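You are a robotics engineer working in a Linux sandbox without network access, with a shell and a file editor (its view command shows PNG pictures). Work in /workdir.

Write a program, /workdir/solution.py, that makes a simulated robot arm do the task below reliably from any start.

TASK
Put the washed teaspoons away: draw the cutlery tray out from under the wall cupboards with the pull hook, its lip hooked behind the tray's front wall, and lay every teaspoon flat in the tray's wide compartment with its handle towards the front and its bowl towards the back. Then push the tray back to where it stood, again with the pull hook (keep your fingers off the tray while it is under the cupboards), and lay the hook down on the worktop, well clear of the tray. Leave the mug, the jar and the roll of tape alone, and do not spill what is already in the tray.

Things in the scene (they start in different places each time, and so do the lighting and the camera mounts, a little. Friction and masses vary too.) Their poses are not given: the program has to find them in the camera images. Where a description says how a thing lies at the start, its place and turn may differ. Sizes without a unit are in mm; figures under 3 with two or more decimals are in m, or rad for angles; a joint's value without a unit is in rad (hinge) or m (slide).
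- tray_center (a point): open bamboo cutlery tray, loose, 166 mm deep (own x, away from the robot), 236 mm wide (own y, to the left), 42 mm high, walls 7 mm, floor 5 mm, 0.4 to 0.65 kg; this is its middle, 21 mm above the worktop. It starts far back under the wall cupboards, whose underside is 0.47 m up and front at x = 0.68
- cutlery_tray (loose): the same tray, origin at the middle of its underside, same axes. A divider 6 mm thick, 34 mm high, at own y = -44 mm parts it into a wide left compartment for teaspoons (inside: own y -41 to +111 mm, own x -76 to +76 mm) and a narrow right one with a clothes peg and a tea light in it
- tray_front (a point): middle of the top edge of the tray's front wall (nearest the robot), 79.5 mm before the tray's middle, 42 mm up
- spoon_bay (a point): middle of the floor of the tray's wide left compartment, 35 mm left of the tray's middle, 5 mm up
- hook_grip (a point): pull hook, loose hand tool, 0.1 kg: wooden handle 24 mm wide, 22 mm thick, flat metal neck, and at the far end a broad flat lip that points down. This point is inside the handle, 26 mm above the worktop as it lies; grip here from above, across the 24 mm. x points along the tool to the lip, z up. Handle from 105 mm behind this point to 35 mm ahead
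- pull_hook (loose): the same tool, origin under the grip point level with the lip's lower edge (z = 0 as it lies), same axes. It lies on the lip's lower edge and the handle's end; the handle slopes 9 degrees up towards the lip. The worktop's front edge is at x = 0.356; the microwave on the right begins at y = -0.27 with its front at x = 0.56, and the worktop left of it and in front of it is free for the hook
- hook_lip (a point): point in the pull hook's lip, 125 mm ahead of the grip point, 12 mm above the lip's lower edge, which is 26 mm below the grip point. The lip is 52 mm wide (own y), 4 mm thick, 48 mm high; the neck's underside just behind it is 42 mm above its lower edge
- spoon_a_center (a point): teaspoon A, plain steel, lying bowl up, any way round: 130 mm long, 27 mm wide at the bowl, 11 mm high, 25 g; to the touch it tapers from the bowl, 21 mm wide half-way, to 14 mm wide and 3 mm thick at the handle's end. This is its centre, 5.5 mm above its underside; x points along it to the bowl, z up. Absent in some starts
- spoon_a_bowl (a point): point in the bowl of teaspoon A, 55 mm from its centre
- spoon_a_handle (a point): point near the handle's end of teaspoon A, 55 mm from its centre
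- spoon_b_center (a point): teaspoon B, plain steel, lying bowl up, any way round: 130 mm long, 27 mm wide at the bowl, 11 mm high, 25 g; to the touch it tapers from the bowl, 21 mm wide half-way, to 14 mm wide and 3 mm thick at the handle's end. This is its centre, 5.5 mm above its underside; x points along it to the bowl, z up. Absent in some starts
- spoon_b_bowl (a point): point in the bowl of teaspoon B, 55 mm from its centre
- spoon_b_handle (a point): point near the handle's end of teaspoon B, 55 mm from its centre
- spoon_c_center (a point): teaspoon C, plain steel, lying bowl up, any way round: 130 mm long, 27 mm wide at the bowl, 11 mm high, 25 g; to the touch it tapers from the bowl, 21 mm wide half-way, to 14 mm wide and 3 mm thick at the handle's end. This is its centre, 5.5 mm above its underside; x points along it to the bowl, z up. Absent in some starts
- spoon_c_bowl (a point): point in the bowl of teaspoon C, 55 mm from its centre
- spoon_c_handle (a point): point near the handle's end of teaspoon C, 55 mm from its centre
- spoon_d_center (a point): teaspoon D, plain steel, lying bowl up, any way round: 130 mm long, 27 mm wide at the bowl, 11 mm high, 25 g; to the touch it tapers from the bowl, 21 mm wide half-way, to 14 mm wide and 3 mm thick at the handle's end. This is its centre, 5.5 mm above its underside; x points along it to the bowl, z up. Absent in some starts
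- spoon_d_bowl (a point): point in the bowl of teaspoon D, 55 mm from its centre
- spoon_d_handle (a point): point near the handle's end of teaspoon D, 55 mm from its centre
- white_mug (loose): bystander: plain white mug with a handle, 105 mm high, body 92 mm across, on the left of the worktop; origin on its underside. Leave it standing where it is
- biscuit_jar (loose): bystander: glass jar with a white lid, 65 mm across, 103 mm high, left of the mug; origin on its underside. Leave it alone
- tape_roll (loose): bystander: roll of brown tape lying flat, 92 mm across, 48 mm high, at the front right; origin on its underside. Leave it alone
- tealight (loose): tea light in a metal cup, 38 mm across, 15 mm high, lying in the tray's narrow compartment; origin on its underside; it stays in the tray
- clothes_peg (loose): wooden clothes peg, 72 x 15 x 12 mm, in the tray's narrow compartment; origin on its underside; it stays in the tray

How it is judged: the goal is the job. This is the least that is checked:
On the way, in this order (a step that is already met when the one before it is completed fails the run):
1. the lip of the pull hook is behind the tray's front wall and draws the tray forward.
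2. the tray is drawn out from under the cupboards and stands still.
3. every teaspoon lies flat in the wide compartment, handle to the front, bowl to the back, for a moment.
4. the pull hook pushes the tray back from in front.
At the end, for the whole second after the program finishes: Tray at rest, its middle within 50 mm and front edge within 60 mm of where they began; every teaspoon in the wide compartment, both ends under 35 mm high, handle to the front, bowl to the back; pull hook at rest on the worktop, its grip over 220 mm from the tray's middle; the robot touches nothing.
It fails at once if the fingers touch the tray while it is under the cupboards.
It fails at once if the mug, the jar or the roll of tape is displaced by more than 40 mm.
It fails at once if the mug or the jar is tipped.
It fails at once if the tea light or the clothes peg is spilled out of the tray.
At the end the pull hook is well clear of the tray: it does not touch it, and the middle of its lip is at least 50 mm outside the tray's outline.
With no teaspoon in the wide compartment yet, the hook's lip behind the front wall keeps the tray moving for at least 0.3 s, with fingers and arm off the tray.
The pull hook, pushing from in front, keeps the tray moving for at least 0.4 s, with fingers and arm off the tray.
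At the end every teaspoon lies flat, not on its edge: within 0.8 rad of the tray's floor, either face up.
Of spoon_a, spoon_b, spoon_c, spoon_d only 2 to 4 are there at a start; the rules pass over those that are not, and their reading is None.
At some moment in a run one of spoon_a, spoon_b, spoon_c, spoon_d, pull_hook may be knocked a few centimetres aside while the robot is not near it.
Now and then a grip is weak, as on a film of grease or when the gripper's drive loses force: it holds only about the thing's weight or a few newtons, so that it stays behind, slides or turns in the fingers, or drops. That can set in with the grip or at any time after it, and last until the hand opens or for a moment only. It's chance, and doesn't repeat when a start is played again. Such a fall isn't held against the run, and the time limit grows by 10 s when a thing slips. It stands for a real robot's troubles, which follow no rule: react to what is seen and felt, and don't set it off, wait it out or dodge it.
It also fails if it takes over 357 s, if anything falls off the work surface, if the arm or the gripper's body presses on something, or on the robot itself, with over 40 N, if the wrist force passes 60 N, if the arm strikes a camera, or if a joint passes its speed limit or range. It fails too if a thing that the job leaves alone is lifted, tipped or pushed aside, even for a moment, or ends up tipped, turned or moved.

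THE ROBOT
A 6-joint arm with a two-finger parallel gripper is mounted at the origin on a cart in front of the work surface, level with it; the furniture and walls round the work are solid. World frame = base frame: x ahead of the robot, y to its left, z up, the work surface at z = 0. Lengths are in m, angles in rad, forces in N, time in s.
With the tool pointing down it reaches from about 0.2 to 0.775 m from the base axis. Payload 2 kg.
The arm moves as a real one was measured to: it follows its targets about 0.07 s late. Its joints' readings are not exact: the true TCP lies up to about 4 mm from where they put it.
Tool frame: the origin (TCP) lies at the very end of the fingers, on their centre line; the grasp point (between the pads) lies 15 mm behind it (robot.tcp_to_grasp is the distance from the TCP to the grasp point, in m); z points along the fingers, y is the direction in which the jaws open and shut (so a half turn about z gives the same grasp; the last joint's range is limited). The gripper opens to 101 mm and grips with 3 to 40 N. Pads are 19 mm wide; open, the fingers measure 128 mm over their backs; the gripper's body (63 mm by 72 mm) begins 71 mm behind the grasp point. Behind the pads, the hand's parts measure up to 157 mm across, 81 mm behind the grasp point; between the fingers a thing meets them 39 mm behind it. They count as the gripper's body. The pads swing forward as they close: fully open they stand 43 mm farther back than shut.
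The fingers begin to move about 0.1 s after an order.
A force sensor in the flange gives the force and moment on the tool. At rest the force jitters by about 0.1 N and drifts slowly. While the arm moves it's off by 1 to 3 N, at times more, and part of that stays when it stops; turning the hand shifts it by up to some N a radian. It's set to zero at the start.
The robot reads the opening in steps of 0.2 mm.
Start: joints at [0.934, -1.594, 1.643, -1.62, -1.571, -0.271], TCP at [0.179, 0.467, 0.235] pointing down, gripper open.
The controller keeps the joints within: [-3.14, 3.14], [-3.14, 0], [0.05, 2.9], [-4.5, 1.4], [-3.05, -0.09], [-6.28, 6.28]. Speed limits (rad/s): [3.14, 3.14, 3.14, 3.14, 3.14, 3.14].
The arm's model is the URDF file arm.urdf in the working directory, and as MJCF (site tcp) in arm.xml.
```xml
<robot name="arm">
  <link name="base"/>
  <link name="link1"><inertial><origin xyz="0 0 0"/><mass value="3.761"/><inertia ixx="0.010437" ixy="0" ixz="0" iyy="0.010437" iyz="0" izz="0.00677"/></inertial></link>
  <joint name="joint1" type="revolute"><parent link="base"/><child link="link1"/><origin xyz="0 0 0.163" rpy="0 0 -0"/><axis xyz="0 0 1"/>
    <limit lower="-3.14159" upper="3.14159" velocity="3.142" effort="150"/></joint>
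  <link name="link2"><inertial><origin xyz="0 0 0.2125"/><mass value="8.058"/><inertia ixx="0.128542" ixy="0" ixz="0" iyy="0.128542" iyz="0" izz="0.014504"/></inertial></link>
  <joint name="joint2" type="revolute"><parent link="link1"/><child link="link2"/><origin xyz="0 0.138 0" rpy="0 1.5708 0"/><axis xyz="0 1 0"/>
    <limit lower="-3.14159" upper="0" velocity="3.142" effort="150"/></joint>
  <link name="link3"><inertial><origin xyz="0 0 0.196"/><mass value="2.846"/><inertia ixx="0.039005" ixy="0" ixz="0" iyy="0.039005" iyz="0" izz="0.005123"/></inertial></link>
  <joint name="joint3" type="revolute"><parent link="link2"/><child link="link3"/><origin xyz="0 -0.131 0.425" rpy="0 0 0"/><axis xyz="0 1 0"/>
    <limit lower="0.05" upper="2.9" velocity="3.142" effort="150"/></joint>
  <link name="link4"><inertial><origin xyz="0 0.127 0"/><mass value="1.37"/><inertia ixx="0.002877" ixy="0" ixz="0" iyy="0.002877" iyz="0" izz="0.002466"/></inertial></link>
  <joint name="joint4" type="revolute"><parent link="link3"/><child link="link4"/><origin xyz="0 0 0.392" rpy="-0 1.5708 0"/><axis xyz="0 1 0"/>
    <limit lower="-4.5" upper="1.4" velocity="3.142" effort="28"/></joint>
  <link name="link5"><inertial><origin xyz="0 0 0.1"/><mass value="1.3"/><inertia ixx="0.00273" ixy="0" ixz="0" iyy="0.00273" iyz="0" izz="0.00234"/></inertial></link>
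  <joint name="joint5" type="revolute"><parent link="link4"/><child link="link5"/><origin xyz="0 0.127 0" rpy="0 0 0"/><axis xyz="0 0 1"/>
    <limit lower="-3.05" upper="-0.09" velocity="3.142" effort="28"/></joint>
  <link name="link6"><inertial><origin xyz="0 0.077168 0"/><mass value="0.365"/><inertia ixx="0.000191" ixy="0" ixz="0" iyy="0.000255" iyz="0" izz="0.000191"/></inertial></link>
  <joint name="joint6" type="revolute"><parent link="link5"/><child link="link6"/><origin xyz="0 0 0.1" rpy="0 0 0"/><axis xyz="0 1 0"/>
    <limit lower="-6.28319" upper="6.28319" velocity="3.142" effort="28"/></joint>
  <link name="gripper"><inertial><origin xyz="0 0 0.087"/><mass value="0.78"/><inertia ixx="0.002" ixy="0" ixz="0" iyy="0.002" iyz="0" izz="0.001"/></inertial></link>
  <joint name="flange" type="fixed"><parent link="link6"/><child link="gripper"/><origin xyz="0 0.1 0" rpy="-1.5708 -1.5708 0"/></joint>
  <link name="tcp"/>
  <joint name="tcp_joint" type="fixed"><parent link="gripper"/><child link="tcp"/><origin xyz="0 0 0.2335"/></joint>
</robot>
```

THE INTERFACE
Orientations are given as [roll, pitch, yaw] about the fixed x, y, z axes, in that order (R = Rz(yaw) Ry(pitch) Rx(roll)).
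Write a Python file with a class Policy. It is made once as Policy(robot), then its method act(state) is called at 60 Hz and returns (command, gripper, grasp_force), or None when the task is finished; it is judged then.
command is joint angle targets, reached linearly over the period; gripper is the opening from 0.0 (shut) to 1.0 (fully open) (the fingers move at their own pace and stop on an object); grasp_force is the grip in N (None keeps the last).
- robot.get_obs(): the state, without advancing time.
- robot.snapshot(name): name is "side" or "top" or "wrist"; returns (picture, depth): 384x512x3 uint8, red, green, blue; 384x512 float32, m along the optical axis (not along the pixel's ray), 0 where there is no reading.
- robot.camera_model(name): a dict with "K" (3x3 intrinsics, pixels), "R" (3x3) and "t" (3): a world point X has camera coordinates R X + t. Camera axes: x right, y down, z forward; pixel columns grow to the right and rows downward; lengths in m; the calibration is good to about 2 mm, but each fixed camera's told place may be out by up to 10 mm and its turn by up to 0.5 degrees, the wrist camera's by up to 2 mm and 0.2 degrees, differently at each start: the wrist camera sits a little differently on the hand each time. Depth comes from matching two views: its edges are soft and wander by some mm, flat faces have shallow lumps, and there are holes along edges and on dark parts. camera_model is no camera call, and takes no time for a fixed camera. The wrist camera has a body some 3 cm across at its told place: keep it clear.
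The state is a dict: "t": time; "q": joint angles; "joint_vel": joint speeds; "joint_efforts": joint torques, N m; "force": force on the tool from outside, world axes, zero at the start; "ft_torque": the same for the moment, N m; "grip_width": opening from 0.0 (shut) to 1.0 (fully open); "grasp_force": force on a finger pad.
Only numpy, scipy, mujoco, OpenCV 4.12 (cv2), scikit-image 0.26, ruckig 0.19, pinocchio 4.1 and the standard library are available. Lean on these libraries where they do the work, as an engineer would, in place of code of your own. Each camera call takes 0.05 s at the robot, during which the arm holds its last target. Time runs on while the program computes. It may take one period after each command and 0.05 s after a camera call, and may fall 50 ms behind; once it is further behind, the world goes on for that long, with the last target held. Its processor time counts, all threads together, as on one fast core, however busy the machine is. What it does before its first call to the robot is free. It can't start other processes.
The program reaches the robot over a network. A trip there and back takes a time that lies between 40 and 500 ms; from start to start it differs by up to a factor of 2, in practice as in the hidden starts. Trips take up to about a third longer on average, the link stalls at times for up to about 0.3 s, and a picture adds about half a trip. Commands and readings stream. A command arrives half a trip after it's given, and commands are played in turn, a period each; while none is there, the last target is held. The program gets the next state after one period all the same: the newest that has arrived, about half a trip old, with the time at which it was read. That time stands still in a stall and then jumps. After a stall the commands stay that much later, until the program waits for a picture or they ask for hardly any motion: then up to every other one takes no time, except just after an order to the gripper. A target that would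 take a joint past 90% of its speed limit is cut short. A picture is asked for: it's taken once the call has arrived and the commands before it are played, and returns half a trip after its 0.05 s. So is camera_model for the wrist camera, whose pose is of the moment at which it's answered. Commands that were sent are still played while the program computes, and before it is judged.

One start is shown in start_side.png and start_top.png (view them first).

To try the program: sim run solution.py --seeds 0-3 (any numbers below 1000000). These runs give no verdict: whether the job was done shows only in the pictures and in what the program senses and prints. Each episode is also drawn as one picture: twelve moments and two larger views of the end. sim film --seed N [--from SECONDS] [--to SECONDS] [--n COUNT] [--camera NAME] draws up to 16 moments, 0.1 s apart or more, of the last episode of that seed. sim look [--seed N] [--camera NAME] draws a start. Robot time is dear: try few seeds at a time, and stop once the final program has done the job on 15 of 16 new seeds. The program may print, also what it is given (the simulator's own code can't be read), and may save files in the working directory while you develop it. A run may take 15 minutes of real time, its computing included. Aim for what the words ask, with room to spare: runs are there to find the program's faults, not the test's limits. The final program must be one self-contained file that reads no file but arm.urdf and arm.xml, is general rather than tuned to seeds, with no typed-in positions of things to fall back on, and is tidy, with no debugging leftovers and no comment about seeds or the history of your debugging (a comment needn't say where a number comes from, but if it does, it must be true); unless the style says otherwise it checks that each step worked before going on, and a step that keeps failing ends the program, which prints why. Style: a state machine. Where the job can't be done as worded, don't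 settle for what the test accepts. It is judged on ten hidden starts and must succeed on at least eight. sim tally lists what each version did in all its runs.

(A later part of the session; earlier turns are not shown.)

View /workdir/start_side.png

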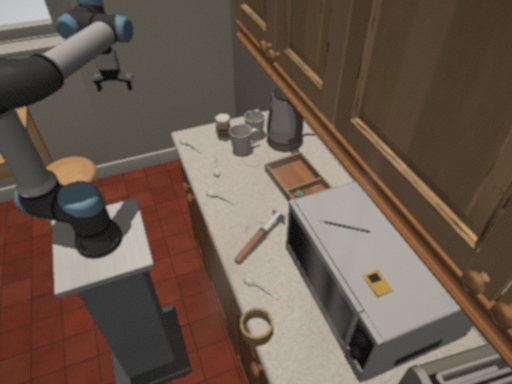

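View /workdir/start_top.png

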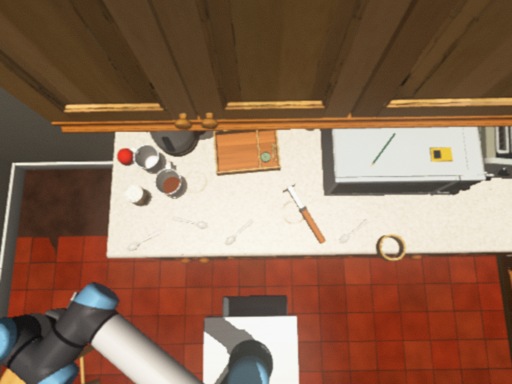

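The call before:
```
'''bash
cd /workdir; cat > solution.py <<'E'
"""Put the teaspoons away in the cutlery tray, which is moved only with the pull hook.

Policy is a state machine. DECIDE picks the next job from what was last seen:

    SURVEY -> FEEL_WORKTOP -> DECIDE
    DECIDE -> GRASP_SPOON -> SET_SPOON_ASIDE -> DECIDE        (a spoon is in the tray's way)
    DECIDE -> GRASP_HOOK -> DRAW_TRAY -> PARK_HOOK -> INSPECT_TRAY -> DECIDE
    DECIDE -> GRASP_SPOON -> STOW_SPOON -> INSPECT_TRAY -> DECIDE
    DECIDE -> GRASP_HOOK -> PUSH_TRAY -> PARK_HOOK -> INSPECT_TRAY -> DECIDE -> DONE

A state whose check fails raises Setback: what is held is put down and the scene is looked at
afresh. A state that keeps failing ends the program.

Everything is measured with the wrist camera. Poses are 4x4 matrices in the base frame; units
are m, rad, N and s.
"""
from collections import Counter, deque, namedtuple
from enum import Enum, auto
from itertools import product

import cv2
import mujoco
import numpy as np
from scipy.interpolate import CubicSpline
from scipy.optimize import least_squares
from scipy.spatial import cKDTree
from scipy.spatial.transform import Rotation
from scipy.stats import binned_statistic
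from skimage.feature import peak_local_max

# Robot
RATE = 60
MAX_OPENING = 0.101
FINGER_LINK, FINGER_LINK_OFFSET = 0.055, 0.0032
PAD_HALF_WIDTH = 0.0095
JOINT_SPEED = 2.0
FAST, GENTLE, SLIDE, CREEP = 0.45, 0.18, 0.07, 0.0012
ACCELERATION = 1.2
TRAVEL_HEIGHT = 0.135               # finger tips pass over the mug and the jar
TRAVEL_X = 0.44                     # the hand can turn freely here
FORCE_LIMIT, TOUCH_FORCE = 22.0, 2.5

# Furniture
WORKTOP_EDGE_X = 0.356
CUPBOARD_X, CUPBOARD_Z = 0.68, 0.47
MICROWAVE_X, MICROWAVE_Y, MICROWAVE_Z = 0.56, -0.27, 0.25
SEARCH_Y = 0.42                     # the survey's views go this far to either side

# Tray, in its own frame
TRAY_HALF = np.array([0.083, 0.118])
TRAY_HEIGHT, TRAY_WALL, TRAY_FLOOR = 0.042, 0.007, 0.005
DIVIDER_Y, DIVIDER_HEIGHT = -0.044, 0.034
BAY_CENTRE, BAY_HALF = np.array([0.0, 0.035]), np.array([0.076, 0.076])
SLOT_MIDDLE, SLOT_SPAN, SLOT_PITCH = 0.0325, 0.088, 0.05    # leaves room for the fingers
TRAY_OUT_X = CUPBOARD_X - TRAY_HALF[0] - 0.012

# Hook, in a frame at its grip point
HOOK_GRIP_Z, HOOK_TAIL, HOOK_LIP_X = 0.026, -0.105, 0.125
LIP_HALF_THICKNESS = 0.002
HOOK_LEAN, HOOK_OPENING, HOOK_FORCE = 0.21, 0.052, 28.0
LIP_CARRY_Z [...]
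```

    """Fit the tray's rim to the wooden points at its height."""
    def template(x, y):
        rim = np.abs(rim_distance(np.stack([x, y], axis=-1))) < 0.002
        return rim / rim.sum()

    def misfit(place, points):
        return rim_distance(to_local(pose(*place[:2], yaw=place[2]), points)[:, :2])

    rim = scan.points[scan.wooden & (np.abs(scan.points[:, 2] - TRAY_HEIGHT - 0.001) < 0.005)]
    grid = cv2.dilate(plan_view(rim), disc(0.006))
    matches = match_template(grid, template, 0.15, np.linspace(-0.6, 0.6, 25), 0.35)
    if not matches:
        return None
    guess = [*matches[0][:2, 3], yaw_of(matches[0])]
    rim = thinned(rim[np.abs(misfit(guess, rim)) < 0.012] * [1, 1, 0], CELL)
    x, y, yaw = least_squares(misfit, guess, args=(rim,), loss="soft_l1", f_scale=0.003).x
    return scan.grounded(pose(x, y, yaw=yaw))


def side_profile(local, reach):
    """The top of some points, as x and z in steps along x."""
    edges = np.arange(-reach, reach, 0.003)
    top = binned_statistic(local[:, 0], local[:, 2], bins=edges,
                           statistic=lambda z: np.sort(z)[len(z) * 4 // 5] if len(z) > 3 else np.nan)[0]
    seen = np.isfinite(top)
    return edges[:-1][seen] + 0.0015, top[seen]


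def fit_line(x, z):
    """Slope, offset and capped mean misfit of a line that ignores the worst fifth."""
    keep = np.ones(len(x), bool)
    for _ in range(3):
        slope, offset = np.polyfit(x[keep], z[keep], 1)
        misfit = np.abs(z - slope * x - offset)
        keep = misfit <= np.sort(misfit)[len(x) * 4 // 5]
    return slope, offset, np.minimum(misfit, 0.006).mean()


def fit_hook(points, guess):
    """Slide and pitch a guess of the hook's pose on to points. Returns misfit and pose."""
    local = to_local(guess, points)
    local = local[box_distance(local, (0.01, 0, 0.015), (0.1, 0.005, 0.045)) < 0]
    if len(local) < 100:
        return np.inf, None
    x, z = side_profile(local, 0.12)
    if len(x) < 15:
        return np.inf, None
    fits = [(*fit_line(x, z - hook_top(x - shift)), shift) for shift in np.arange(-0.05, 0.06, 0.0015)]
    best = min(fit[2] for fit in fits)
    slope, offset, misfit, shift = np.median([fit for fit in fits if fit[2] < best + 1e-5], axis=0)
    if misfit > 0.0015 or not x.min() + 0.005 < shift + 0.035 < x.max() - 0.005:
        return np.inf, None
    return misfit, guess @ pose(shift, 0, offset + slope * shift, rise=np.arctan(slope))


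def find_hook(scan):
    """Find the wooden bar of the handle, then the end of it that carries the neck."""
    level = (scan.points[:, 2] > 0.015) & (scan.points[:, 2] < 0.1)
    wood = scan.points[level & scan.wooden]
    grid = cv2.morphologyEx(plan_view(wood), cv2.MORPH_CLOSE, disc(0.006))
    count, labels = cv2.connectedComponents(cv2.morphologyEx(grid, cv2.MORPH_OPEN, disc(0.014)))
    fits = [(np.inf, None)]
    for label in range(1, count):
        cells = GRID_ORIGIN + CELL * np.argwhere(labels == label)
        middle = cells.mean(axis=0)
        axes = np.linalg.svd(cells - middle, full_matrices=False)[2]
        length, width = np.ptp(cells @ axes.T, axis=0)
        if not (0.09 < length < 0.16 and width < 0.04):
            continue
        top = np.median(wood[labels[cells_of(wood)] == label, 2])
        for heading in (axes[0], -axes[0]):
            grip = middle + (length / 2 - 0.025) * heading
            guess = pose(*grip, top - 0.004, np.arctan2(heading[1], heading[0]))
            fits.append(fit_hook(scan.points[level], guess))
    hook = min(fits, key=lambda fit: fit[0])[1]
    return None if hook is None else scan.grounded(hook)


def spoon_parts(x, y):
    """Masks of the bowl's rim and of the handle; the bowl's bottom is too low to show."""
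    return in_spoon_bowl(x, y) & ~in_spoon_bowl(x, y, -0.007), in_spoon_handle(x, y)


def spoon_template(x, y):
    bowl, handle = spoon_parts(x, y)
    surround = in_spoon(x, y, 0.009) & ~in_spoon(x, y, 0.004)
    return 0.5 * bowl / bowl.sum() + 0.5 * handle / handle.sum() - 0.7 * surround / surround.sum()


def refine_spoon(points, spoon):
    """Centre a matched spoon on its points, and find how high and how steeply it lies."""
    for _ in range(3):
        local = to_local(spoon, points)
        local = local[in_spoon(local[:, 0], local[:, 1], 0.004)]
        slope, offset = np.polyfit(local[:, 0], local[:, 1], 1)
        shift = np.percentile(local[:, 0], [0.3, 99.7]).mean()
        spoon = spoon @ pose(np.clip(shift, -0.001, 0.001), offset, yaw=np.arctan(slope))
    x, z = side_profile(local, 0.06)
    if np.percentile(z, 90) < SPOON_HEIGHT + 0.002:
        return spoon
    slope, offset, _ = fit_line(x, z - spoon_top(x))
    return spoon @ pose(z=max(offset, 0.0), rise=np.arctan(slope))


def find_spoons(scan, tray, hook, bystanders):
    """Match the spoon's outline to whatever is raised, not wooden and not otherwise known."""
    points = scan.points[~scan.wooden & (scan.points[:, 2] < 0.075)]
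    points = points[bystanders[cells_of(points)] == 0]
    points = points[box_distance(to_local(hook, points), (0.075, 0, 0.012), (0.06, 0.03, 0.02)) > 0]
    in_tray = box_distance(to_local(tray, points)[:, :2], 0, TRAY_HALF) < 0.03
    points = points[in_tray | (points[:, 0] < CUPBOARD_X + 0.05)]
    samples = block((-0.065, -0.014, 0), (0.065, 0.014, 0), CELL)
    parts = spoon_parts(samples[:, 0], samples[:, 1])
    yaws = np.linspace(-np.pi, np.pi, 72, endpoint=False)
    spoons = []
    for match in match_template(plan_view(points), spoon_template, 0.076, yaws, 0.45):
        outline = to_world(match, samples)
        if not on_grid(outline).all():
            continue
        covered = plan_view(points)[cells_of(outline)]
        bowl, handle = (covered[part].mean() for part in parts)
        if min(bowl, handle) > 0.35 and bowl + handle > 1.15:
            spoon = refine_spoon(points, match)
            spoons.append(scan.grounded(spoon))
            local = to_local(spoon, points)
            points = points[~in_spoon(local[:, 0], local[:, 1], 0.001)]
    return spoons


def fit_held_spoon(points, guess, camera):
    """The pose of the spoon in the fingers, from the end that faces the camera."""
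    side = np.sign(to_local(guess, camera[:3, 3])[0])
    local = to_local(guess, points)
    local = local[box_distance(local, (0, 0, 0.008), (0.1, 0.014, 0.024)) < 0]
    if len(local) < 100:
        return None
    shift = side * (np.percentile(side * local[:, 0], 99.7) - SPOON_HALF_LENGTH + 0.0015)
    x, z = side_profile(local - [shift, 0, 0], 0.06)
    if len(x) < 8:
        return None
    slope, offset, _ = fit_line(x, z - spoon_top(x))
    return guess @ pose(shift, 0, offset, rise=np.arctan(slope))


# ---------------------------------------------------------------------------------------------
# The arm. Methods that take time are generators, which yield once a control period.

class Arm:
    def __init__(self, robot):
        self.robot = robot
        self.model = mujoco.MjModel.from_xml_path("arm.xml")
        self.data = mujoco.MjData(self.model)
        self.state = robot.get_obs()
        self.target = np.array(self.state["q"])
        self.opening, self.grip_force = MAX_OPENING, SPOON_FORCE
        self.least_width = 0.0
        self.forces = deque([np.zeros(3)], maxlen=4)
        self.force_zero = np.zeros(3)

        camera = robot.camera_model("wrist")
        world_in_camera = np.vstack([np.c_[camera["R"], camera["t"]], [0, 0, 0, 1]])
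        self.mount = np.linalg.inv(world_in_camera @ self.tool)
        self.intrinsics = np.array(camera["K"])

    def sense(self, state):
        self.state = state
        self.forces.append(np.array(state["force"]))

    @property
    def command(self):
        return self.target, self.opening / MAX_OPENING, self.grip_force

    @property
    def tool(self):
        return self.forward(self.target)

    @property
    def camera(self):
        return self.tool @ self.mount

    @property
    def width(self):
        return self.state["grip_width"] * MAX_OPENING

    @property
    def force(self):
        return np.mean(self.forces, axis=0) - self.force_zero

    def tare(self):
        self.force_zero = np.mean(self.forces, axis=0)

    def forward(self, q):
        self.data.qpos[:] = q
        mujoco.mj_kinematics(self.model, self.data)
        tcp = self.data.site("tcp")
        return np.vstack([np.c_[tcp.xmat.reshape(3, 3), tcp.xpos], [0, 0, 0, 1]])

    def inverse(self, goal, q):
        jacobian = np.zeros((6, 6))
        low, high = self.model.jnt_range.T
        for _ in range(20):
            tool = self.forward(q)
            turn = Rotation.from_matrix(goal[:3, :3] @ tool[:3, :3].T).as_rotvec()
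            error = np.r_[goal[:3, 3] - tool[:3, 3], turn]
            if np.abs(error).max() < 1e-6 and np.all((q > low + 0.03) & (q < high - 0.03)):
                return q
            mujoco.mj_comPos(self.model, self.data)
            mujoco.mj_jacSite(self.model, self.data, jacobian[:3], jacobian[3:], 0)
            q = q + np.clip(np.linalg.lstsq(jacobian, error, rcond=1e-3)[0], -0.3, 0.3)
        raise Setback(f"{np.round(goal[:3, 3], 3)} is out of reach")

    def tick(self):
        """Let a period pass, watching for a collision and for the loss of what is held."""
        yield
        if np.linalg.norm(self.force) > FORCE_LIMIT:
            yield from self.back_off()
            raise Setback("the hand ran into something")
        if self.width < self.least_width:
            self.least_width = 0.0
            raise Setback("it slipped out of the fingers")

    def back_off(self):
        """Take back the commands that ran past a contact, and give way to it a little."""
        q = np.array(self.state["q"])
        give = pose(*(0.005 * self.force / np.linalg.norm(self.force)))
        goal = self.inverse(give @ self.forward(q), q)
        for self.target in np.linspace(self.target, goal, 12 + int(RATE * np.abs(goal - self.target).max())):
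            yield
        for _ in range(RATE):
            yield
        self.tare()

    def wait(self, seconds):
        for _ in range(round(seconds * RATE)):
            yield from self.tick()

    def wait_until(self, condition, timeout=3.0):
        for _ in range(round(timeout * RATE)):
            if condition():
                return
            yield from self.tick()

    def settle(self):
        """Wait until the readings, which come late, show the arm at its target."""
        yield from self.wait_until(lambda: np.abs(self.state["q"] - self.target).max() < 0.001)

    def move(self, goal, speed=FAST, unwind=False):
        """Move in a straight line with least jerk; unwind may turn the hand the long way."""
        start = self.tool
        turn = turn_between(start, goal)
        if unwind and abs(self.target[5] - turn) > 4.0:
            turn += 2 * np.pi * np.sign(self.target[5] - turn)
        shares = np.linspace(0, 1, 13)
        knots = [self.target]
        for share in shares[1:]:
            knots.append(self.inverse(blend(start, goal, share, turn) @ tool_pose(0, 0, 0), knots[-1]))
        path = CubicSpline(shares, knots)
        length = np.linalg.norm(goal[:3, 3] - start[:3, 3])
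        sweep = np.abs(path(shares, 1)).max()
        duration = max(1.875 * length / speed, 1.875 * sweep / JOINT_SPEED,
                       np.sqrt(5.8 * max(length, 0.2 * sweep) / ACCELERATION), 0.15)
        for u in np.linspace(0, 1, round(duration * RATE) + 1)[1:]:
            self.target = path(u ** 3 * (10 - 15 * u + 6 * u ** 2))
            yield from self.tick()

    def rise(self):
        """Go up to the travel height, backing away from the cupboards if they are near."""
        goal = no_lower_than(self.tool, TRAVEL_HEIGHT)
        wrist_x = to_world(goal, np.array([0, 0, -0.36]))[0]
        retreat = max(0.0, wrist_x - (CUPBOARD_X - 0.13))
        if retreat > 0:
            yield from self.move(no_lower_than(self.tool, SPOON_CARRY_Z), GENTLE)
        if goal[2, 3] - self.tool[2, 3] > 0.01:
            yield from self.move(pose(-retreat) @ goal)

    def travel(self, goal):
        """Go to a pose over the things on the worktop, making big turns in the open."""
        yield from self.rise()
        far = apart(self.tool, goal) > 0.3 or abs(turn_between(self.tool, goal)) > 0.8
        if far and self.tool[0, 3] > TRAVEL_X + 0.07:
            yield from self.move(pose(TRAVEL_X - self.tool[0, 3]) @ self.tool)
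        above = no_lower_than(goal, TRAVEL_HEIGHT)
        if far and goal[0, 3] > TRAVEL_X + 0.07:
            above[0, 3] = TRAVEL_X
        yield from self.move(above, unwind=far)
        if not np.allclose(above, goal):
            yield from self.move(goal)

    def open(self, opening):
        self.opening, self.least_width = opening, 0.0
        yield from self.wait_until(lambda: abs(self.width - opening) < 0.0015)

    def grip(self, force, least_width, most_width):
        """Close the fingers, check what they stop on, and watch it from then on."""
        readings = []

        def stopped():
            readings.append((self.state["t"], self.width))
            earlier = [width for t, width in readings if t < self.state["t"] - 0.2]
            closed = self.state["grasp_force"] > 0.05 or self.width < start - 0.003
            return closed and earlier and abs(earlier[-1] - self.width) < 0.0003

        start = self.width
        self.opening, self.grip_force = 0.0, force
        yield from self.wait_until(stopped, 4.0)
        if not least_width < self.width < most_width:
            raise Setback(f"the fingers closed to {self.width * 1000:.0f} mm")
        self.least_width = least_width

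    def touch_down(self, depth):
        """Creep down until the finger tips touch, and return the TCP's height there."""
        yield from self.settle()
        yield from self.wait(0.3)
        self.tare()
        start = self.tool
        for drop in np.arange(0, depth, CREEP / RATE):
            self.target = self.inverse(raised(start, -drop), self.target)
            yield
            if self.force[2] > TOUCH_FORCE:
                height = self.forward(self.state["q"])[2, 3]
                for self.target in np.linspace(self.target, self.inverse(start, self.target), RATE):
                    yield
                return height
        raise Setback("the fingers did not meet the worktop")

    def view(self):
        """Take a picture: points other than the hand's, and their ratio of blue to red."""
        yield from self.wait(0.2)
        picture, depth = self.robot.snapshot("wrist")
        self.sense(self.robot.get_obs())
        yield from self.wait(0.07)
        self.tare()
        rows, columns = np.indices(depth.shape)
        rays = np.dstack([columns, rows, np.ones_like(rows)]) @ np.linalg.inv(self.intrinsics).T
        local = to_world(self.mount, rays * depth[..., None])
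        x, y, z = np.moveaxis(local, -1, 0)
        fingers = (np.abs(x) < 0.014) & (np.abs(y) > self.width / 2 - 0.001) & (z < 0)
        hand = (depth > 0) & (fingers | ((x < 0.04) & (z < -0.055)))
        near_hand = cv2.dilate(hand.astype(np.uint8), np.ones((7, 7))) > 0
        square = np.ones((3, 3))
        jump = cv2.dilate(depth, square) - cv2.erode(np.where(depth > 0, depth, 9), square)
        good = (depth > 0) & (jump < 0.012) & ~near_hand
        colour = picture[good] + 4.0
        return to_world(self.tool, local[good]), colour[:, 2] / colour[:, 0]


# ---------------------------------------------------------------------------------------------
# The state machine. Each state is run by the method of its name, which returns the next state.

class State(Enum):
    SURVEY = auto()
    FEEL_WORKTOP = auto()
    DECIDE = auto()
    GRASP_HOOK = auto()
    DRAW_TRAY = auto()
    PUSH_TRAY = auto()
    PARK_HOOK = auto()
    GRASP_SPOON = auto()
    STOW_SPOON = auto()
    SET_SPOON_ASIDE = auto()
    INSPECT_TRAY = auto()
    LET_GO = auto()
    DONE = auto()


# Where a setback leads while the thing is still in the fingers; any other leads to LET_GO.
PUT_DOWN = {State.DRAW_TRAY: State.PARK_HOOK, State.PUSH_TRAY: State.PARK_HOOK,
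            State.STOW_SPOON: State.SET_SPOON_ASIDE}

Grasp = namedtuple("Grasp", "tool opening leans_back")


def viewpoint(tool):
    """The pose from which the camera looks at what a tool pose would grasp."""
    return tool @ pose(-0.008, 0, -0.14)


class Policy:
    def __init__(self, robot):
        self.arm = Arm(robot)
        self.tcp_to_grasp = robot.tcp_to_grasp
        self.touch_offset = None        # the worktop's height as felt, less its height as seen
        self.fixtures = None            # points of everything that is to be left alone
        self.bystanders = None          # plan view of the same
        self.tray = self.tray_home = self.tray_out = self.hook = None
        self.spoons, self.spoon_count = [], 0
        self.surveyed = False           # no spoon has been handled since the last survey
        self.spoon = None               # the spoon to be grasped
        self.job = None                 # the state that follows the grasp
        self.in_hand = None             # the held thing's pose in the tool frame
        self.steps = self.run()

    def act(self, state):
        self.arm.sense(state)
        try:
            next(self.steps)
        except StopIteration:
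            return None
        return self.arm.command

    def say(self, message):
        print(f"{self.arm.state['t']:5.1f} s  {message}")

    def run(self):
        state, setbacks = State.SURVEY, Counter()
        while state is not State.DONE:
            try:
                following = yield from getattr(self, state.name.lower())()
            except Setback as setback:
                setbacks[state] += 1
                self.say(f"{state.name} failed: {setback}")
                if setbacks[state] > MAX_SETBACKS:
                    self.say(f"giving up, as {state.name} keeps failing")
                    return
                holding = self.arm.least_width > 0
                following = PUT_DOWN.get(state, State.LET_GO) if holding else State.LET_GO
            state = following

    # What is known

    def is_stowed(self, spoon):
        local = np.linalg.inv(self.tray) @ spoon
        ends = to_world(local, np.array([[-0.058, 0, 0.0055], [0.058, 0, 0.0055]]))
        return (box_distance(ends[:, :2], BAY_CENTRE, BAY_HALF).max() < 0
                and ends[:, 2].max() < 0.026 and abs(yaw_of(local)) < 0.4)

    def tray_is_out(self):
        return to_world(self.tray, TRAY_SHAPE)[:, 0].max() < CUPBOARD_X + 0.005

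    def tray_is_home(self):
        return (apart(self.tray, self.tray_home) < 0.022
                and abs(turn_between(self.tray, self.tray_home)) < 0.2)

    def hook_is_parked(self):
        lip = to_local(self.tray, to_world(self.hook, np.array([HOOK_LIP_X, 0, 0])))
        return (box_distance(lip[:2], 0, TRAY_HALF) > 0.06 and apart(self.hook, self.tray) > 0.24
                and abs(rise_of(self.hook)) < 0.08)

    def tray_lane(self):
        """Points of the tray along its way in and out."""
        turn = turn_between(self.tray, self.tray_out)
        return np.vstack([to_world(blend(self.tray, self.tray_out, share, turn), TRAY_SHAPE)
                          for share in (0, 0.5, 1)] + [to_world(self.tray_home, TRAY_SHAPE)])

    def spoon_points(self, but=None):
        return [to_world(spoon, SPOON_SHAPE) for spoon in self.spoons if spoon is not but]

    def obstacles(self, but=None):
        return np.vstack([self.fixtures, to_world(self.tray, TRAY_SHAPE),
                          to_world(self.hook, HOOK_SHAPE), *self.spoon_points(but)])

    # Planning

    def blocks_tray(self, spoon):
        """Whether the tray would meet this spoon, or leave no room for a finger beside it."""
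        fingers = block((-0.02, -0.036, 0), (0.02, 0.036, 0))
        needed = to_world(spoon, np.vstack([SPOON_SHAPE, fingers]))
        return cKDTree(self.tray_lane()[:, :2]).query(needed[:, :2])[0].min() < 0.012

    def plan_grasp(self, spoon):
        """The grasp nearest to the preferred one that has room around it, or None."""
        obstacles = self.obstacles(but=spoon)
        obstacles = obstacles[np.linalg.norm(obstacles[:, :2] - spoon[:2, 3], axis=1) < 0.35]
        options = []
        for shift, lean, opening, flipped in product((0, -0.012, 0.012, -0.026, 0.026, -0.042),
                                                     (SPOON_LEAN, 0.4, -0.15, -0.4),
                                                     (0.042, 0.033), (False, True)):
            slant = lean + rise_of(spoon)
            tips = 0.001 + PAD_HALF_WIDTH * abs(np.sin(lean)) - tip_setback(0.02)
            tool = spoon @ tool_pose(SPOON_BALANCE_X + shift, 0, tips, lean, flipped)
            turning = abs(turn_between(self.arm.tool, tool)) + abs(yaw_of(spoon))
            cost = (60 * abs(shift) + 3 * abs(slant - SPOON_LEAN) + 2 * (lean < 0)
                    + 80 * (0.042 - opening) + 0.1 * turning + 0.25 * flipped)
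            options.append((cost, Grasp(tool, opening, lean > 0)))
        best, best_cost = None, np.inf
        for cost, grasp in sorted(options, key=lambda option: option[0]):
            if cost >= best_cost:
                break
            room = 0.012
            for tool in (grasp.tool, grasp.tool @ pose(z=-0.05), viewpoint(grasp.tool),
                         raised(grasp.tool, 0.05)):
                if room > 0.001:
                    room = min(room, hand_clearance(tool, grasp.opening, obstacles))
            cost += 500 * (0.012 - room)
            if room > 0.001 and cost < best_cost:
                best, best_cost = grasp, cost
        return best

    def roomiest(self, places, shape, obstacles, enough):
        """Of some poses for a shape, the one with most room; nearness settles a tie."""
        low = obstacles[obstacles[:, 2] < MICROWAVE_Z]
        tree = cKDTree(thinned(low * [1, 1, 0], 0.005)[:, :2])
        outline = thinned(shape * [1, 1, 0], 0.012)

        def merit(place):
            xy = to_world(place, outline)[:, :2]
            room = tree.query(xy, distance_upper_bound=enough)[0].min()
            return min(room, enough, 2 * (xy[:, 0].min() - WORKTOP_EDGE_X)) - 0.01 * apart(place, here)

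        here = self.arm.tool
        return max(places, key=merit)

    def free_place(self, yaws):
        """A pose on the worktop where a spoon is in nothing's way and easy to grasp."""
        places = [pose(x, y, self.tray[2, 3], yaw) for x, y, yaw in
                  product(np.arange(0.41, 0.52, 0.02), np.arange(-SEARCH_Y, SEARCH_Y, 0.02), yaws)]
        return self.roomiest(places, SPOON_SHAPE, np.vstack([self.obstacles(), self.tray_lane()]), 0.055)

    def parking_place(self):
        """A pose for the hook between the tray's lane and the microwave."""
        lane = self.tray_lane()
        places = [pose(x, y, self.tray[2, 3] + HOOK_GRIP_Z) for x, y in product(
            np.arange(0.48, 0.545, 0.02), MICROWAVE_Y + np.arange(0.07, 0.18, 0.01))]
        return self.roomiest(places, HOOK_SHAPE, np.vstack([self.fixtures, lane, *self.spoon_points()]), 0.07)

    def free_slot(self):
        """The place in the wide compartment that is farthest from the spoons already there."""
        count = max(self.spoon_count, 2)
        half_span = min(SLOT_SPAN, SLOT_PITCH * (count - 1)) / 2
        slots = [self.tray @ pose(0, SLOT_MIDDLE + y, TRAY_FLOOR)
                 for y in np.linspace(-half_span, half_span, count)]
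        stowed = [spoon for spoon in self.spoons if self.is_stowed(spoon)]
        return max(slots, key=lambda slot: min((apart(slot, spoon) for spoon in stowed), default=0))

    # Looking and carrying

    def scan(self):
        points, blueness = yield from self.arm.view()
        return Scan.from_view(points, blueness, self.touch_offset or 0.0)

    def scan_tray(self, expected):
        lean = np.interp(expected[0, 3], [TRAY_OUT_X, TRAY_OUT_X + 0.18], [0.35, 0.68])
        yield from self.arm.travel(tool_pose(*expected[:2, 3], 0.02, lean) @ pose(0, 0, -0.18))
        yield from self.arm.open(MAX_OPENING)
        scan = yield from self.scan()
        tray = find_tray(scan)
        if tray is None:
            raise Setback("the tray is not where it was expected")
        self.tray = tray
        return scan

    def look_for_spoon(self, expected):
        """Look again at a known spoon and bring its pose up to date."""
        scan = yield from self.scan()
        seen = find_spoons(scan, self.tray, self.hook, self.bystanders)
        spoon = min(seen, key=lambda other: apart(other, expected), default=None)
        if spoon is None or apart(spoon, expected) > 0.06:
            raise Setback("the spoon is not where it was expected")
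        self.spoons = [spoon if other is expected else other for other in self.spoons]
        return spoon

    @property
    def held(self):
        return self.arm.tool @ self.in_hand

    def tool_for(self, goal):
        """The tool pose that brings the held thing to a pose."""
        return goal @ np.linalg.inv(self.in_hand)

    def carry(self, goal, speed=GENTLE):
        yield from self.arm.move(self.tool_for(goal), speed)

    def update_hold(self, seen, most_slide, most_turn):
        """Take over the held thing's pose as seen, and object if it has moved too far."""
        if seen is None:
            raise Setback("it is not seen where it was gripped")
        change = np.linalg.inv(self.held) @ seen
        self.in_hand = np.linalg.inv(self.arm.tool) @ seen
        if abs(change[0, 3]) > most_slide or abs(rise_of(change)) > most_turn:
            raise Setback(f"it slid {change[0, 3] * 1000:.0f} mm and turned "
                          f"{np.degrees(rise_of(change)):.0f} degrees in the fingers")

    def check_held_hook(self):
        points, _ = yield from self.arm.view()
        self.update_hold(fit_hook(points[points[:, 2] > 0.018], self.held)[1], 0.012, 0.1)

    def check_held_spoon(self):
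        points, blueness = yield from self.arm.view()
        steel = points[(blueness > 0.62) & (points[:, 2] > self.tray[2, 3] + TRAY_HEIGHT + 0.006)]
        self.update_hold(fit_held_spoon(steel, self.held, self.arm.camera), 0.015, 0.2)

    def slide_tray(self, goal, hook_on_tray):
        """Move the tray with the hook in short strokes, checking the hold after each."""
        start = self.tray
        strokes = int(np.ceil(apart(start, goal) / STROKE))
        for share in np.linspace(0, 1, strokes + 1)[1:]:
            tray = blend(start, goal, share, turn_between(start, goal))
            yield from self.carry(tray @ hook_on_tray, SLIDE)
            self.tray = tray
            yield from self.check_held_hook()

    def release(self, opening):
        yield from self.arm.wait(0.15)
        yield from self.arm.open(opening)
        yield from self.arm.move(self.arm.tool @ pose(z=-0.05), GENTLE)

    # States

    def survey(self):
        """Look over the whole worktop for the tray, the hook and the spoons."""
        views = [tool_pose(0.425, y, 0.19, 0.35) for y in np.linspace(SEARCH_Y, -SEARCH_Y, 5)]
        if self.arm.tool[1, 3] < 0:
            views.reverse()
        far_ys = np.linspace(MICROWAVE_Y + 0.15, SEARCH_Y, 3)
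        if self.fixtures is None:
            views += [tool_pose(0.55, y, 0.2, 0.7) for y in far_ys]
        else:
            views.insert(3, tool_pose(0.5, far_ys[0], 0.19, 0.45))
        scans = []
        for view in views:
            yield from self.arm.travel(view)
            yield from self.arm.open(MAX_OPENING)
            scans.append((yield from self.scan()))
        tray = find_tray(Scan.merged(scans)) if self.tray is None else self.tray
        if tray is None:
            raise Setback("the tray is not to be seen")
        scans.append((yield from self.scan_tray(tray)))
        scan = Scan.merged(scans)
        hook = find_hook(scan)
        if hook is None:
            raise Setback("the hook is not to be seen lying upright")
        self.hook = hook
        if self.fixtures is None:
            self.note_start(scan)
        self.spoons = find_spoons(scan, self.tray, self.hook, self.bystanders)
        self.spoon_count = max(self.spoon_count, len(self.spoons))
        if not self.spoons:
            raise Setback("no spoon is to be seen")
        self.surveyed = True
        return State.FEEL_WORKTOP if self.touch_offset is None else State.DECIDE

    def note_start(self, scan):
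        """Remember where the tray belongs and what else stands on the worktop."""
        self.tray_home = self.tray
        x, y, z = self.tray[:3, 3]
        self.tray_out = pose(TRAY_OUT_X, y - (x - TRAY_OUT_X) * np.tan(yaw_of(self.tray) / 2), z)
        tall = scan.points[scan.points[:, 2] > 0.018]
        tall = tall[box_distance(to_local(self.tray, tall)[:, :2], 0, TRAY_HALF) > 0.015]
        tall = tall[box_distance(to_local(self.hook, tall)[:, :2], (0.01, 0), (0.12, 0.03)) > 0.02]
        tall = thinned(tall, 0.005)
        tall = tall[cKDTree(tall).query_ball_point(tall, 0.01, return_length=True) > 5]
        self.bystanders = cv2.dilate(plan_view(tall), disc(0.012))
        self.fixtures = np.vstack([tall, furniture_shape()])

    def feel_worktop(self):
        """Touch the worktop once, as the camera alone gives its height too roughly for a spoon."""
        place = pose(*self.free_place([0.0])[:2, 3])
        tool = tool_pose(0, 0, PAD_HALF_WIDTH * np.sin(SPOON_LEAN), SPOON_LEAN)
        self.arm.opening = 0.0
        yield from self.arm.travel(viewpoint(place @ tool))
        points, _ = yield from self.arm.view()
        near = np.linalg.norm(points[:, :2] - place[:2, 3], axis=1) < 0.04
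        expected = raised(place @ tool, np.median(points[near, 2]))
        yield from self.arm.move(raised(expected, 0.005), GENTLE)
        self.touch_offset = (yield from self.arm.touch_down(0.012)) - expected[2, 3]
        return State.DECIDE

    def decide(self):
        yield
        loose = [spoon for spoon in self.spoons if not self.is_stowed(spoon)]
        if loose and self.tray_is_out():
            return self.choose_spoon(loose, State.STOW_SPOON)
        if loose:
            in_the_way = [spoon for spoon in loose
                          if self.blocks_tray(spoon) and apart(spoon, self.tray) > TRAY_HALF[1]]
            if in_the_way:
                return self.choose_spoon(in_the_way, State.SET_SPOON_ASIDE)
            self.job = State.DRAW_TRAY
        elif not self.surveyed and len(self.spoons) < self.spoon_count:
            return State.SURVEY
        elif not self.tray_is_home():
            self.job = State.PUSH_TRAY
        elif not self.hook_is_parked():
            self.job = State.PARK_HOOK
        else:
            self.say(f"finished: {len(self.spoons)} of {self.spoon_count} spoons seen in the tray, "
                     f"which is {apart(self.tray, self.tray_home) * 1000:.0f} mm from where it stood")
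            return State.DONE
        return State.GRASP_HOOK

    def choose_spoon(self, spoons, job):
        """Go for the nearest spoon that can be grasped, or else move the hook out of the way."""
        for spoon in sorted(spoons, key=lambda spoon: apart(spoon, self.tray)):
            if self.plan_grasp(spoon) is not None:
                self.spoon, self.job = spoon, job
                return State.GRASP_SPOON
        if self.job is not State.PARK_HOOK and min(apart(s, self.hook) for s in spoons) < 0.15:
            self.job = State.PARK_HOOK
            return State.GRASP_HOOK
        raise Setback("there is no room for the fingers beside a spoon")

    def grasp_hook(self):
        tool_on_hook = tool_pose(0, 0, 0, HOOK_LEAN) @ pose(z=self.tcp_to_grasp)
        self.arm.opening = HOOK_OPENING
        for _ in range(3):
            expected = self.hook
            yield from self.look_for_hook()
            if apart(self.hook, expected) < 0.02:
                break
        grasp = self.hook @ tool_on_hook
        if hand_clearance(grasp, HOOK_OPENING, np.vstack([self.fixtures, to_world(self.tray, TRAY_SHAPE)])) < 0.002:
            raise Setback("there is no room for the hand at the hook's grip")
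        yield from self.arm.move(grasp @ pose(z=-0.05))
        yield from self.arm.move(grasp, GENTLE)
        yield from self.arm.grip(HOOK_FORCE, 0.02, 0.03)
        self.in_hand = np.linalg.inv(tool_on_hook)
        return self.job

    def look_for_hook(self):
        above = pose(*self.hook[:3, 3], yaw_of(self.hook)) @ tool_pose(-0.01, 0, 0, HOOK_LEAN + 0.1)
        yield from self.arm.travel(viewpoint(above))
        hook = find_hook((yield from self.scan()))
        if hook is None:
            raise Setback("the hook is not where it was expected")
        self.hook = hook

    def lift_hook(self):
        """Lift the hook until its lip would pass over the tray's wall."""
        lowest = to_world(self.held, HOOK_SHAPE)[:, 2].min() - self.tray[2, 3]
        yield from self.carry(raised(self.held, max(0.0, LIP_CARRY_Z - lowest)))

    def set_lip(self, lip_x, gap, height):
        """Lower the lip a gap away from lip_x on the tray and close the gap.

        Returns the hook's pose in the tray's frame.
        """
        hook_on_tray = pose(lip_x - HOOK_LIP_X, 0, height + HOOK_GRIP_Z)
        entry = self.tray @ pose(gap) @ hook_on_tray
        yield from self.lift_hook()
        yield from self.check_held_hook()
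        yield from self.carry(raised(entry, LIP_CARRY_Z - height), 1.5 * GENTLE)
        yield from self.check_held_hook()
        yield from self.carry(entry, SLIDE)
        yield from self.carry(self.tray @ hook_on_tray, SLIDE)
        return hook_on_tray

    def draw_tray(self):
        behind_wall = -TRAY_HALF[0] + TRAY_WALL + LIP_HALF_THICKNESS
        hook_on_tray = yield from self.set_lip(behind_wall, 0.016, LIP_DRAW_Z)
        yield from self.slide_tray(self.tray_out, hook_on_tray)
        yield from self.carry(self.held @ pose(0.012))
        return State.PARK_HOOK

    def push_tray(self):
        before_wall = -TRAY_HALF[0] - LIP_HALF_THICKNESS
        hook_on_tray = yield from self.set_lip(before_wall, -0.011, LIP_PUSH_Z)
        yield from self.slide_tray(self.tray_home, hook_on_tray)
        yield from self.carry(self.held @ pose(-0.02))
        return State.PARK_HOOK

    def park_hook(self):
        place = self.parking_place()
        yield from self.lift_hook()
        yield from self.carry(raised(place, LIP_CARRY_Z), 1.5 * GENTLE)
        yield from self.check_held_hook()
        yield from self.carry(raised(place, 0.002), 1.5 * SLIDE)
        yield from self.release(HOOK_OPENING)
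        self.hook = place
        yield from self.look_for_hook()
        return State.INSPECT_TRAY

    def grasp_spoon(self):
        spoon, moved = self.spoon, np.inf
        for looks in range(4):
            grasp = self.plan_grasp(spoon)
            if grasp is None:
                raise Setback("there is no room for the fingers beside the spoon")
            self.arm.opening = grasp.opening
            if moved < 0.012 and abs(turn_between(self.arm.tool, grasp.tool)) < 0.2:
                break
            if looks == 3:
                raise Setback("the spoon is seen in a different place each time")
            yield from self.arm.travel(viewpoint(grasp.tool))
            expected = spoon
            spoon = yield from self.look_for_spoon(expected)
            moved = apart(spoon, expected)
        yield from self.arm.move(grasp.tool @ pose(z=-0.05))
        yield from self.arm.open(grasp.opening)
        yield from self.arm.move(grasp.tool, 1.5 * SLIDE)
        self.surveyed = False
        yield from self.arm.grip(SPOON_FORCE, 0.008, 0.03)
        self.in_hand = np.linalg.inv(grasp.tool) @ spoon
        self.spoons = [other for other in self.spoons if other is not spoon]
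        return self.job if grasp.leans_back else State.SET_SPOON_ASIDE

    def stow_spoon(self):
        """Line the spoon up in front of the tray, bring it in low and lay it down."""
        slot = self.free_slot()
        above = raised(slot, SPOON_CARRY_Z - TRAY_FLOOR)
        staging = self.tool_for(above @ pose(TRAVEL_X - slot[0, 3]))
        yield from self.arm.rise()
        yield from self.check_held_spoon()
        yield from self.arm.travel(staging)
        yield from self.carry(above, FAST)
        yield from self.check_held_spoon()
        opening = self.arm.width + 0.006
        others = np.vstack([np.empty((0, 3)), *self.spoon_points()])
        walls = to_world(self.tray, TRAY_SHAPE)
        for height in np.arange(0.002, 0.04, 0.002):
            tool = self.tool_for(raised(slot, height))
            lowest = tool[2, 3] - PAD_HALF_WIDTH * abs(tool[2, 0]) + tip_setback(self.arm.width)
            if (lowest > slot[2, 3] + 0.002
                    and hand_clearance(tool, opening, np.vstack([others, walls])) > 0.0015):
                break
        else:
            raise Setback("there is no room for the hand in the compartment")
        yield from self.carry(above)
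        yield from self.arm.move(tool, 1.5 * SLIDE)
        yield from self.release(opening)
        return State.INSPECT_TRAY

    def set_spoon_aside(self):
        place = self.free_place([yaw_of(self.held), 0.0, np.pi / 2, -np.pi / 2])
        tool = self.tool_for(place)
        yield from self.arm.travel(viewpoint(tool))
        yield from self.arm.move(tool @ pose(z=-0.06))
        yield from self.arm.move(raised(tool, 0.005), SLIDE)
        yield from self.release(0.042)
        self.spoons.append(place)
        yield from self.arm.move(viewpoint(tool))
        yield from self.look_for_spoon(place)
        return State.DECIDE

    def inspect_tray(self):
        """See where the tray stands and what lies in it, and judge the last job by that."""
        before = sum(map(self.is_stowed, self.spoons))
        elsewhere = [spoon for spoon in self.spoons if not self.is_near_tray(spoon)]
        scan = yield from self.scan_tray(self.tray)
        seen = find_spoons(scan, self.tray, self.hook, self.bystanders)
        if self.job is State.PUSH_TRAY:
            elsewhere = []
        self.spoons = seen + [spoon for spoon in elsewhere
                              if all(apart(spoon, other) > 0.03 for other in seen)]
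        if self.job is State.DRAW_TRAY and not self.tray_is_out():
            raise Setback("the tray is not out from under the cupboards")
        if self.job is State.PUSH_TRAY and not self.tray_is_home():
            raise Setback("the tray is not back where it stood")
        if self.job is State.STOW_SPOON and sum(map(self.is_stowed, self.spoons)) <= before:
            raise Setback("the spoon does not lie properly in the compartment")
        return State.DECIDE

    def is_near_tray(self, spoon):
        return box_distance(to_local(self.tray, spoon[:3, 3])[:2], 0, TRAY_HALF) < 0.01

    def let_go(self):
        """Empty the hand where it is, as low as it can, and start afresh."""
        if self.arm.least_width > 0:
            tool, obstacles = self.arm.tool, np.vstack([self.fixtures, to_world(self.tray, TRAY_SHAPE)])
            while tool[2, 3] > 0.028 and hand_clearance(raised(tool, -0.005), 0.042, obstacles) > 0.01:
                tool = raised(tool, -0.005)
            self.arm.least_width = 0.0
            yield from self.arm.move(tool, SLIDE)
        yield from self.arm.open(max(self.arm.width + 0.008, 0.03))
        if self.arm.tool[2, 3] < TRAVEL_HEIGHT - 0.05:
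            yield from self.arm.move(self.arm.tool @ pose(z=-0.05), GENTLE)
        return State.SURVEY
E
cat > dbg_tail.py <<'E'

# ---- development harness (appended to a copy of the solution)
import pickle, os
np.set_printoptions(precision=4,suppress=True,linewidth=200)
def P(f): return None if f is None else '(%.1f %.1f %.1f y%.1f r%.1f)'%(*(f[:3,3]*1e3),np.degrees(yaw_of(f)),np.degrees(rise_of(f)))
_Base=Policy
class Policy(_Base):
    def __init__(s,robot):
        s.shots=[]; s.fmax=0
        class R:
            tcp_to_grasp=robot.tcp_to_grasp
            def get_obs(_): return robot.get_obs()
            def camera_model(_,n): return robot.camera_model(n)
            def snapshot(_,n):
                im,d=robot.snapshot(n); s.shots.append(dict(t=s.arm.state['t'],st=s.cur,im=im,d=d,tool=s.arm.tool,w=s.arm.width,mount=s.arm.mount,K=s.arm.intrinsics,tray=s.tray,hook=s.hook,by=s.bystanders,ih=s.in_hand,fx=s.fixtures,sp=list(s.spoons))); return im,d
        _Base.__init__(s,R())
        for st in State:
            if st is not State.DONE: setattr(s,st.name.lower(),s.wrapstate(st,getattr(s,st.name.lower())))
    def wrapstate(s,st,f):
        def g():
            s.cur=st.name; s.fmax=0; s.t0=s.arm.state['t']
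            r=yield from f()
            x=''
            if st is State.SURVEY: x=f'tray {P(s.tray)} hook {P(s.hook)} spoons '+' '.join(map(P,s.spoons))
            if st is State.INSPECT_TRAY: x=f'tray {P(s.tray)} in: '+' '.join(P(np.linalg.inv(s.tray)@p) for p in s.spoons if apart(p,s.tray)<.12)+f' n={len(s.spoons)}'
            if st is State.FEEL_WORKTOP: x='%.1f'%(s.touch_offset*1e3)
            if st is State.PARK_HOOK: x=P(s.hook)
            if 'GRASP' in st.name: x='w=%.1f f=%.1f '%(s.arm.width*1e3,s.arm.state['grasp_force'])+P(np.linalg.inv(s.in_hand))
            if st is not State.DECIDE: s.say(f'{st.name} F{s.fmax:.0f} {x} {" ".join(s.holds)}')
            s.holds=[]
            return r
        s.holds=[]
        return g
    def update_hold(s,seen,*a):
        if seen is not None:
            c=np.linalg.inv(s.held)@seen; s.holds.append('[%.1f %.1f r%.1f]'%(c[0,3]*1e3,c[2,3]*1e3,np.degrees(rise_of(c))))
        return _Base.update_hold(s,seen,*a)
    def act(s,st):
        try: r=_Base.act(s,st)
        except Exception:
            import traceback; print(traceback.format_exc()); r=None
        s.fmax=max(s.fmax,np.linalg.norm(s.arm.force))
        if r is None: pickle.dump(s.shots,open(f'data/run_{SEED}.pkl','wb'))
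        else: r=inject(s,r)
        return r
def inject(s,r): return r
E
cat > go.sh <<'E'
#!/bin/bash
# usage: go.sh seeds... ; INJ=file appends a fault injector
one(){ s=$1; (cat solution.py dbg_tail.py $INJ; echo "SEED=$s") > data/dbg_$s.py; sim run data/dbg_$s.py --seeds $s > data/log_$s.txt 2>&1; }
export -f one; printf '%s\n' "$@" | xargs -P4 -I{} bash -c 'one {}'
for s in "$@"; do cat data/log_$s.txt; done
E
chmod +x go.sh; time ./go.sh 1
```

```text
seed 1: stopped at 204.17 s: the program stopped with an error, or used up its computing time (204.17 s, 7.97 s of it while the program computed)
  peaks (forces smoothed over 0.04 s; joint_speed as a share of its limit): {'wrist_N': 29.09, 'joint_speed': 0.62}
  printed:
    Traceback (most recent call last):
      File "/workdir/data/dbg_1.py", line 1212, in act
        if r is None: pickle.dump(s.shots,open(f'data/run_{SEED}.pkl','wb'))
                      ~~~~~~~~~~~^^^^^^^^^^^^^^^^^^^^^^^^^^^^^^^^^^^^^^^^^^^
    OSError: [Errno 27] File too large
     18.4 s  SURVEY F6 tray (766.8 -5.6 2.5 y5.7 r0.0) hook (507.2 -180.4 29.2 y6.8 r-0.5) spoons (437.6 -351.2 1.7 y-56.4 r0.0) (501.5 393.2 3.1 y-24.0 r0.0) (491.6 230.5 2.4 y-149.8 r0.0) (487.9 1.7 1.9 y-45.7 r0.0) 
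     31.0 s  FEEL_WORKTOP F7 -1.2 
     35.9 s  GRASP_SPOON F4 w=21.5 f=12.5 (8.0 0.0 0.9 y0.0 r8.6) 
     43.6 s  SET_SPOON_ASIDE F9  
     47.6 s  GRASP_HOOK F7 w=23.3 f=25.5 (3.1 -0.0 -14.7 y-0.0 r12.0) 
     58.7 s  DRAW_TRAY F3  [-1.2 1.2 r0.2] [-1.2 -0.2 r-0.1] [1.8 0.3 r0.0] [-1.2 -0.2 r0.0] [1.8 0.3 r0.0]
     65.0 s  PARK_HOOK F7 (520.2 -198.8 29.2 y-0.4 r-0.6) [-1.2 -0.2 r-0.1]
     67.2 s  INSPECT_TRAY F3 tray (581.3 -14.6 1.3 y0.0 r0.0) in:  n=4 
     73.2 s  GRASP_SPOON F7 w=21.5 f=12.9 (8.0 -0.0 0.9 y-0.0 r8.6) 
     80.1 s  STOW_SPOON F8  [-1.8 -0.1 r-1.6] [-0.1 -0.1 r0.1]
     82.8 s  INSPECT_TRAY F3 tray (581.4 -14.6 1.2 y0.0 r0.0) in: (0.0 -10.0 4.0 y0.9 r-1.8) n=4 
     84.8 s  GRASP_SPOON failed: the spoon is not where it was expected
     85.5 s  LET_GO F0  
     97.8 s  SURVEY F5 tray (581.4 -14.8 1.3 y-0.0 r0.0) hook (520.7 -198.7 28.7 y0.0 r-0.6) spoons (452.0 287.8 1.1 y-165.5 r0.0) (501.1 393.0 1.9 y-24.2 r0.0) (437.6 -351.3 0.4 y-55.8 r0.0) (580.7 -24.9 5.3 y1.6 r-1.9) (474.4 -187.6 15.2 y-0.8 r7.7) 
    103.6 s  GRASP_SPOON F4 w=21.9 f=12.5 (8.0 0.0 0.9 y-180.0 r-8.6) 
    112.5 s  STOW_SPOON F9  [-3.0 -0.2 r-1.7] [-0.3 -0.1 r0.1]
    119.5 s  INSPECT_TRAY F9 tray (581.4 -14.6 1.2 y-0.0 r0.0) in: (0.2 78.8 4.7 y-0.1 r-1.9) (0.1 -9.9 3.8 y1.0 r-2.2) n=5 
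    125.0 s  GRASP_SPOON F5 w=21.5 f=12.6 (8.0 -0.0 0.9 y0.0 r8.6) 
    132.0 s  STOW_SPOON F5  [-0.5 0.1 r-1.4] [-0.6 -0.4 r-0.2]
    134.7 s  INSPECT_TRAY F3 tray (581.4 -14.6 1.2 y-0.1 r0.0) in: (-0.4 78.7 4.5 y0.0 r-1.9) (0.6 34.5 4.1 y0.8 r-2.2) (0.1 -9.9 4.1 y1.0 r-1.8) n=5 
    140.6 s  GRASP_SPOON F5 w=21.3 f=12.5 (8.0 -0.0 0.9 y-0.0 r8.6) 
    147.5 s  STOW_SPOON F4  [-0.6 -0.0 r-1.3] [-0.0 -0.2 r-0.4]
    150.1 s  INSPECT_TRAY F3 tray (581.4 -14.7 1.2 y0.1 r0.0) in: (0.1 78.8 4.3 y-0.1 r-2.2) (1.0 33.2 4.9 y0.7 r-1.9) (0.2 -9.0 4.7 y0.5 r-1.8) (1.3 12.4 4.2 y0.2 r-2.1) n=5 
    154.2 s  GRASP_HOOK F4 w=23.3 f=25.7 (3.1 -0.0 -14.7 y-0.0 r12.0) 
    159.8 s  PARK_HOOK F18 (479.6 -158.8 28.6 y-0.6 r-0.5) [1.8 1.6 r0.1]
    161.9 s  INSPECT_TRAY F3 tray (581.3 -14.7 1.2 y0.0 r0.0) in: (0.0 79.0 4.7 y-0.2 r-1.4) (1.2 33.4 4.9 y0.8 r-1.8) (0.4 -8.9 4.9 y0.5 r-1.7) (1.3 12.4 4.6 y0.2 r-1.6) n=5 
    162.4 s  DECIDE failed: there is no room for the fingers beside a spoon
    165.6 s  LET_GO F0  
    179.3 s  SURVEY F5 tray (581.4 -14.7 1.4 y-0.0 r0.0) hook (478.0 -157.8 28.6 y-0.1 r-0.5) spoons (580.3 63.9 5.9 y0.4 r-1.8) (580.8 -24.2 6.2 y0.9 r-1.5) (581.8 18.3 6.2 y1.4 r-1.8) (581.5 -2.8 5.8 y0.7 r-1.2) 
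    183.6 s  GRASP_HOOK F4 w=23.3 f=25.5 (3.1 -0.0 -14.7 y-0.0 r12.0) 
    194.9 s  PUSH_TRAY F3  [-1.2 1.1 r0.1] [1.8 0.3 r-0.0] [-1.2 -0.2 r0.0] [1.8 0.2 r-0.1] [-1.3 -0.2 r0.1]
    201.1 s  PARK_HOOK F10 (519.7 -198.4 29.2 y0.2 r-0.6) [1.7 0.3 r0.0]
    203.7 s  INSPECT_TRAY F3 tray (760.6 -5.7 1.2 y6.1 r0.0) in: (1.0 78.7 4.8 y-0.2 r-1.6) (1.9 -9.3 4.5 y-0.1 r-2.3) (3.0 33.5 4.8 y0.8 r-1.9) (3.6 12.3 4.5 y-0.0 r-1.6) n=4 
    204.1 s  finished: 4 of 5 spoons seen in the tray, which is 6 mm from where it stood
seed 1 drawn, picture: /workdir/pics/film_10_1.png
1 run

real	5m4.820s
user	0m0.050s
sys	0m0.020s
```

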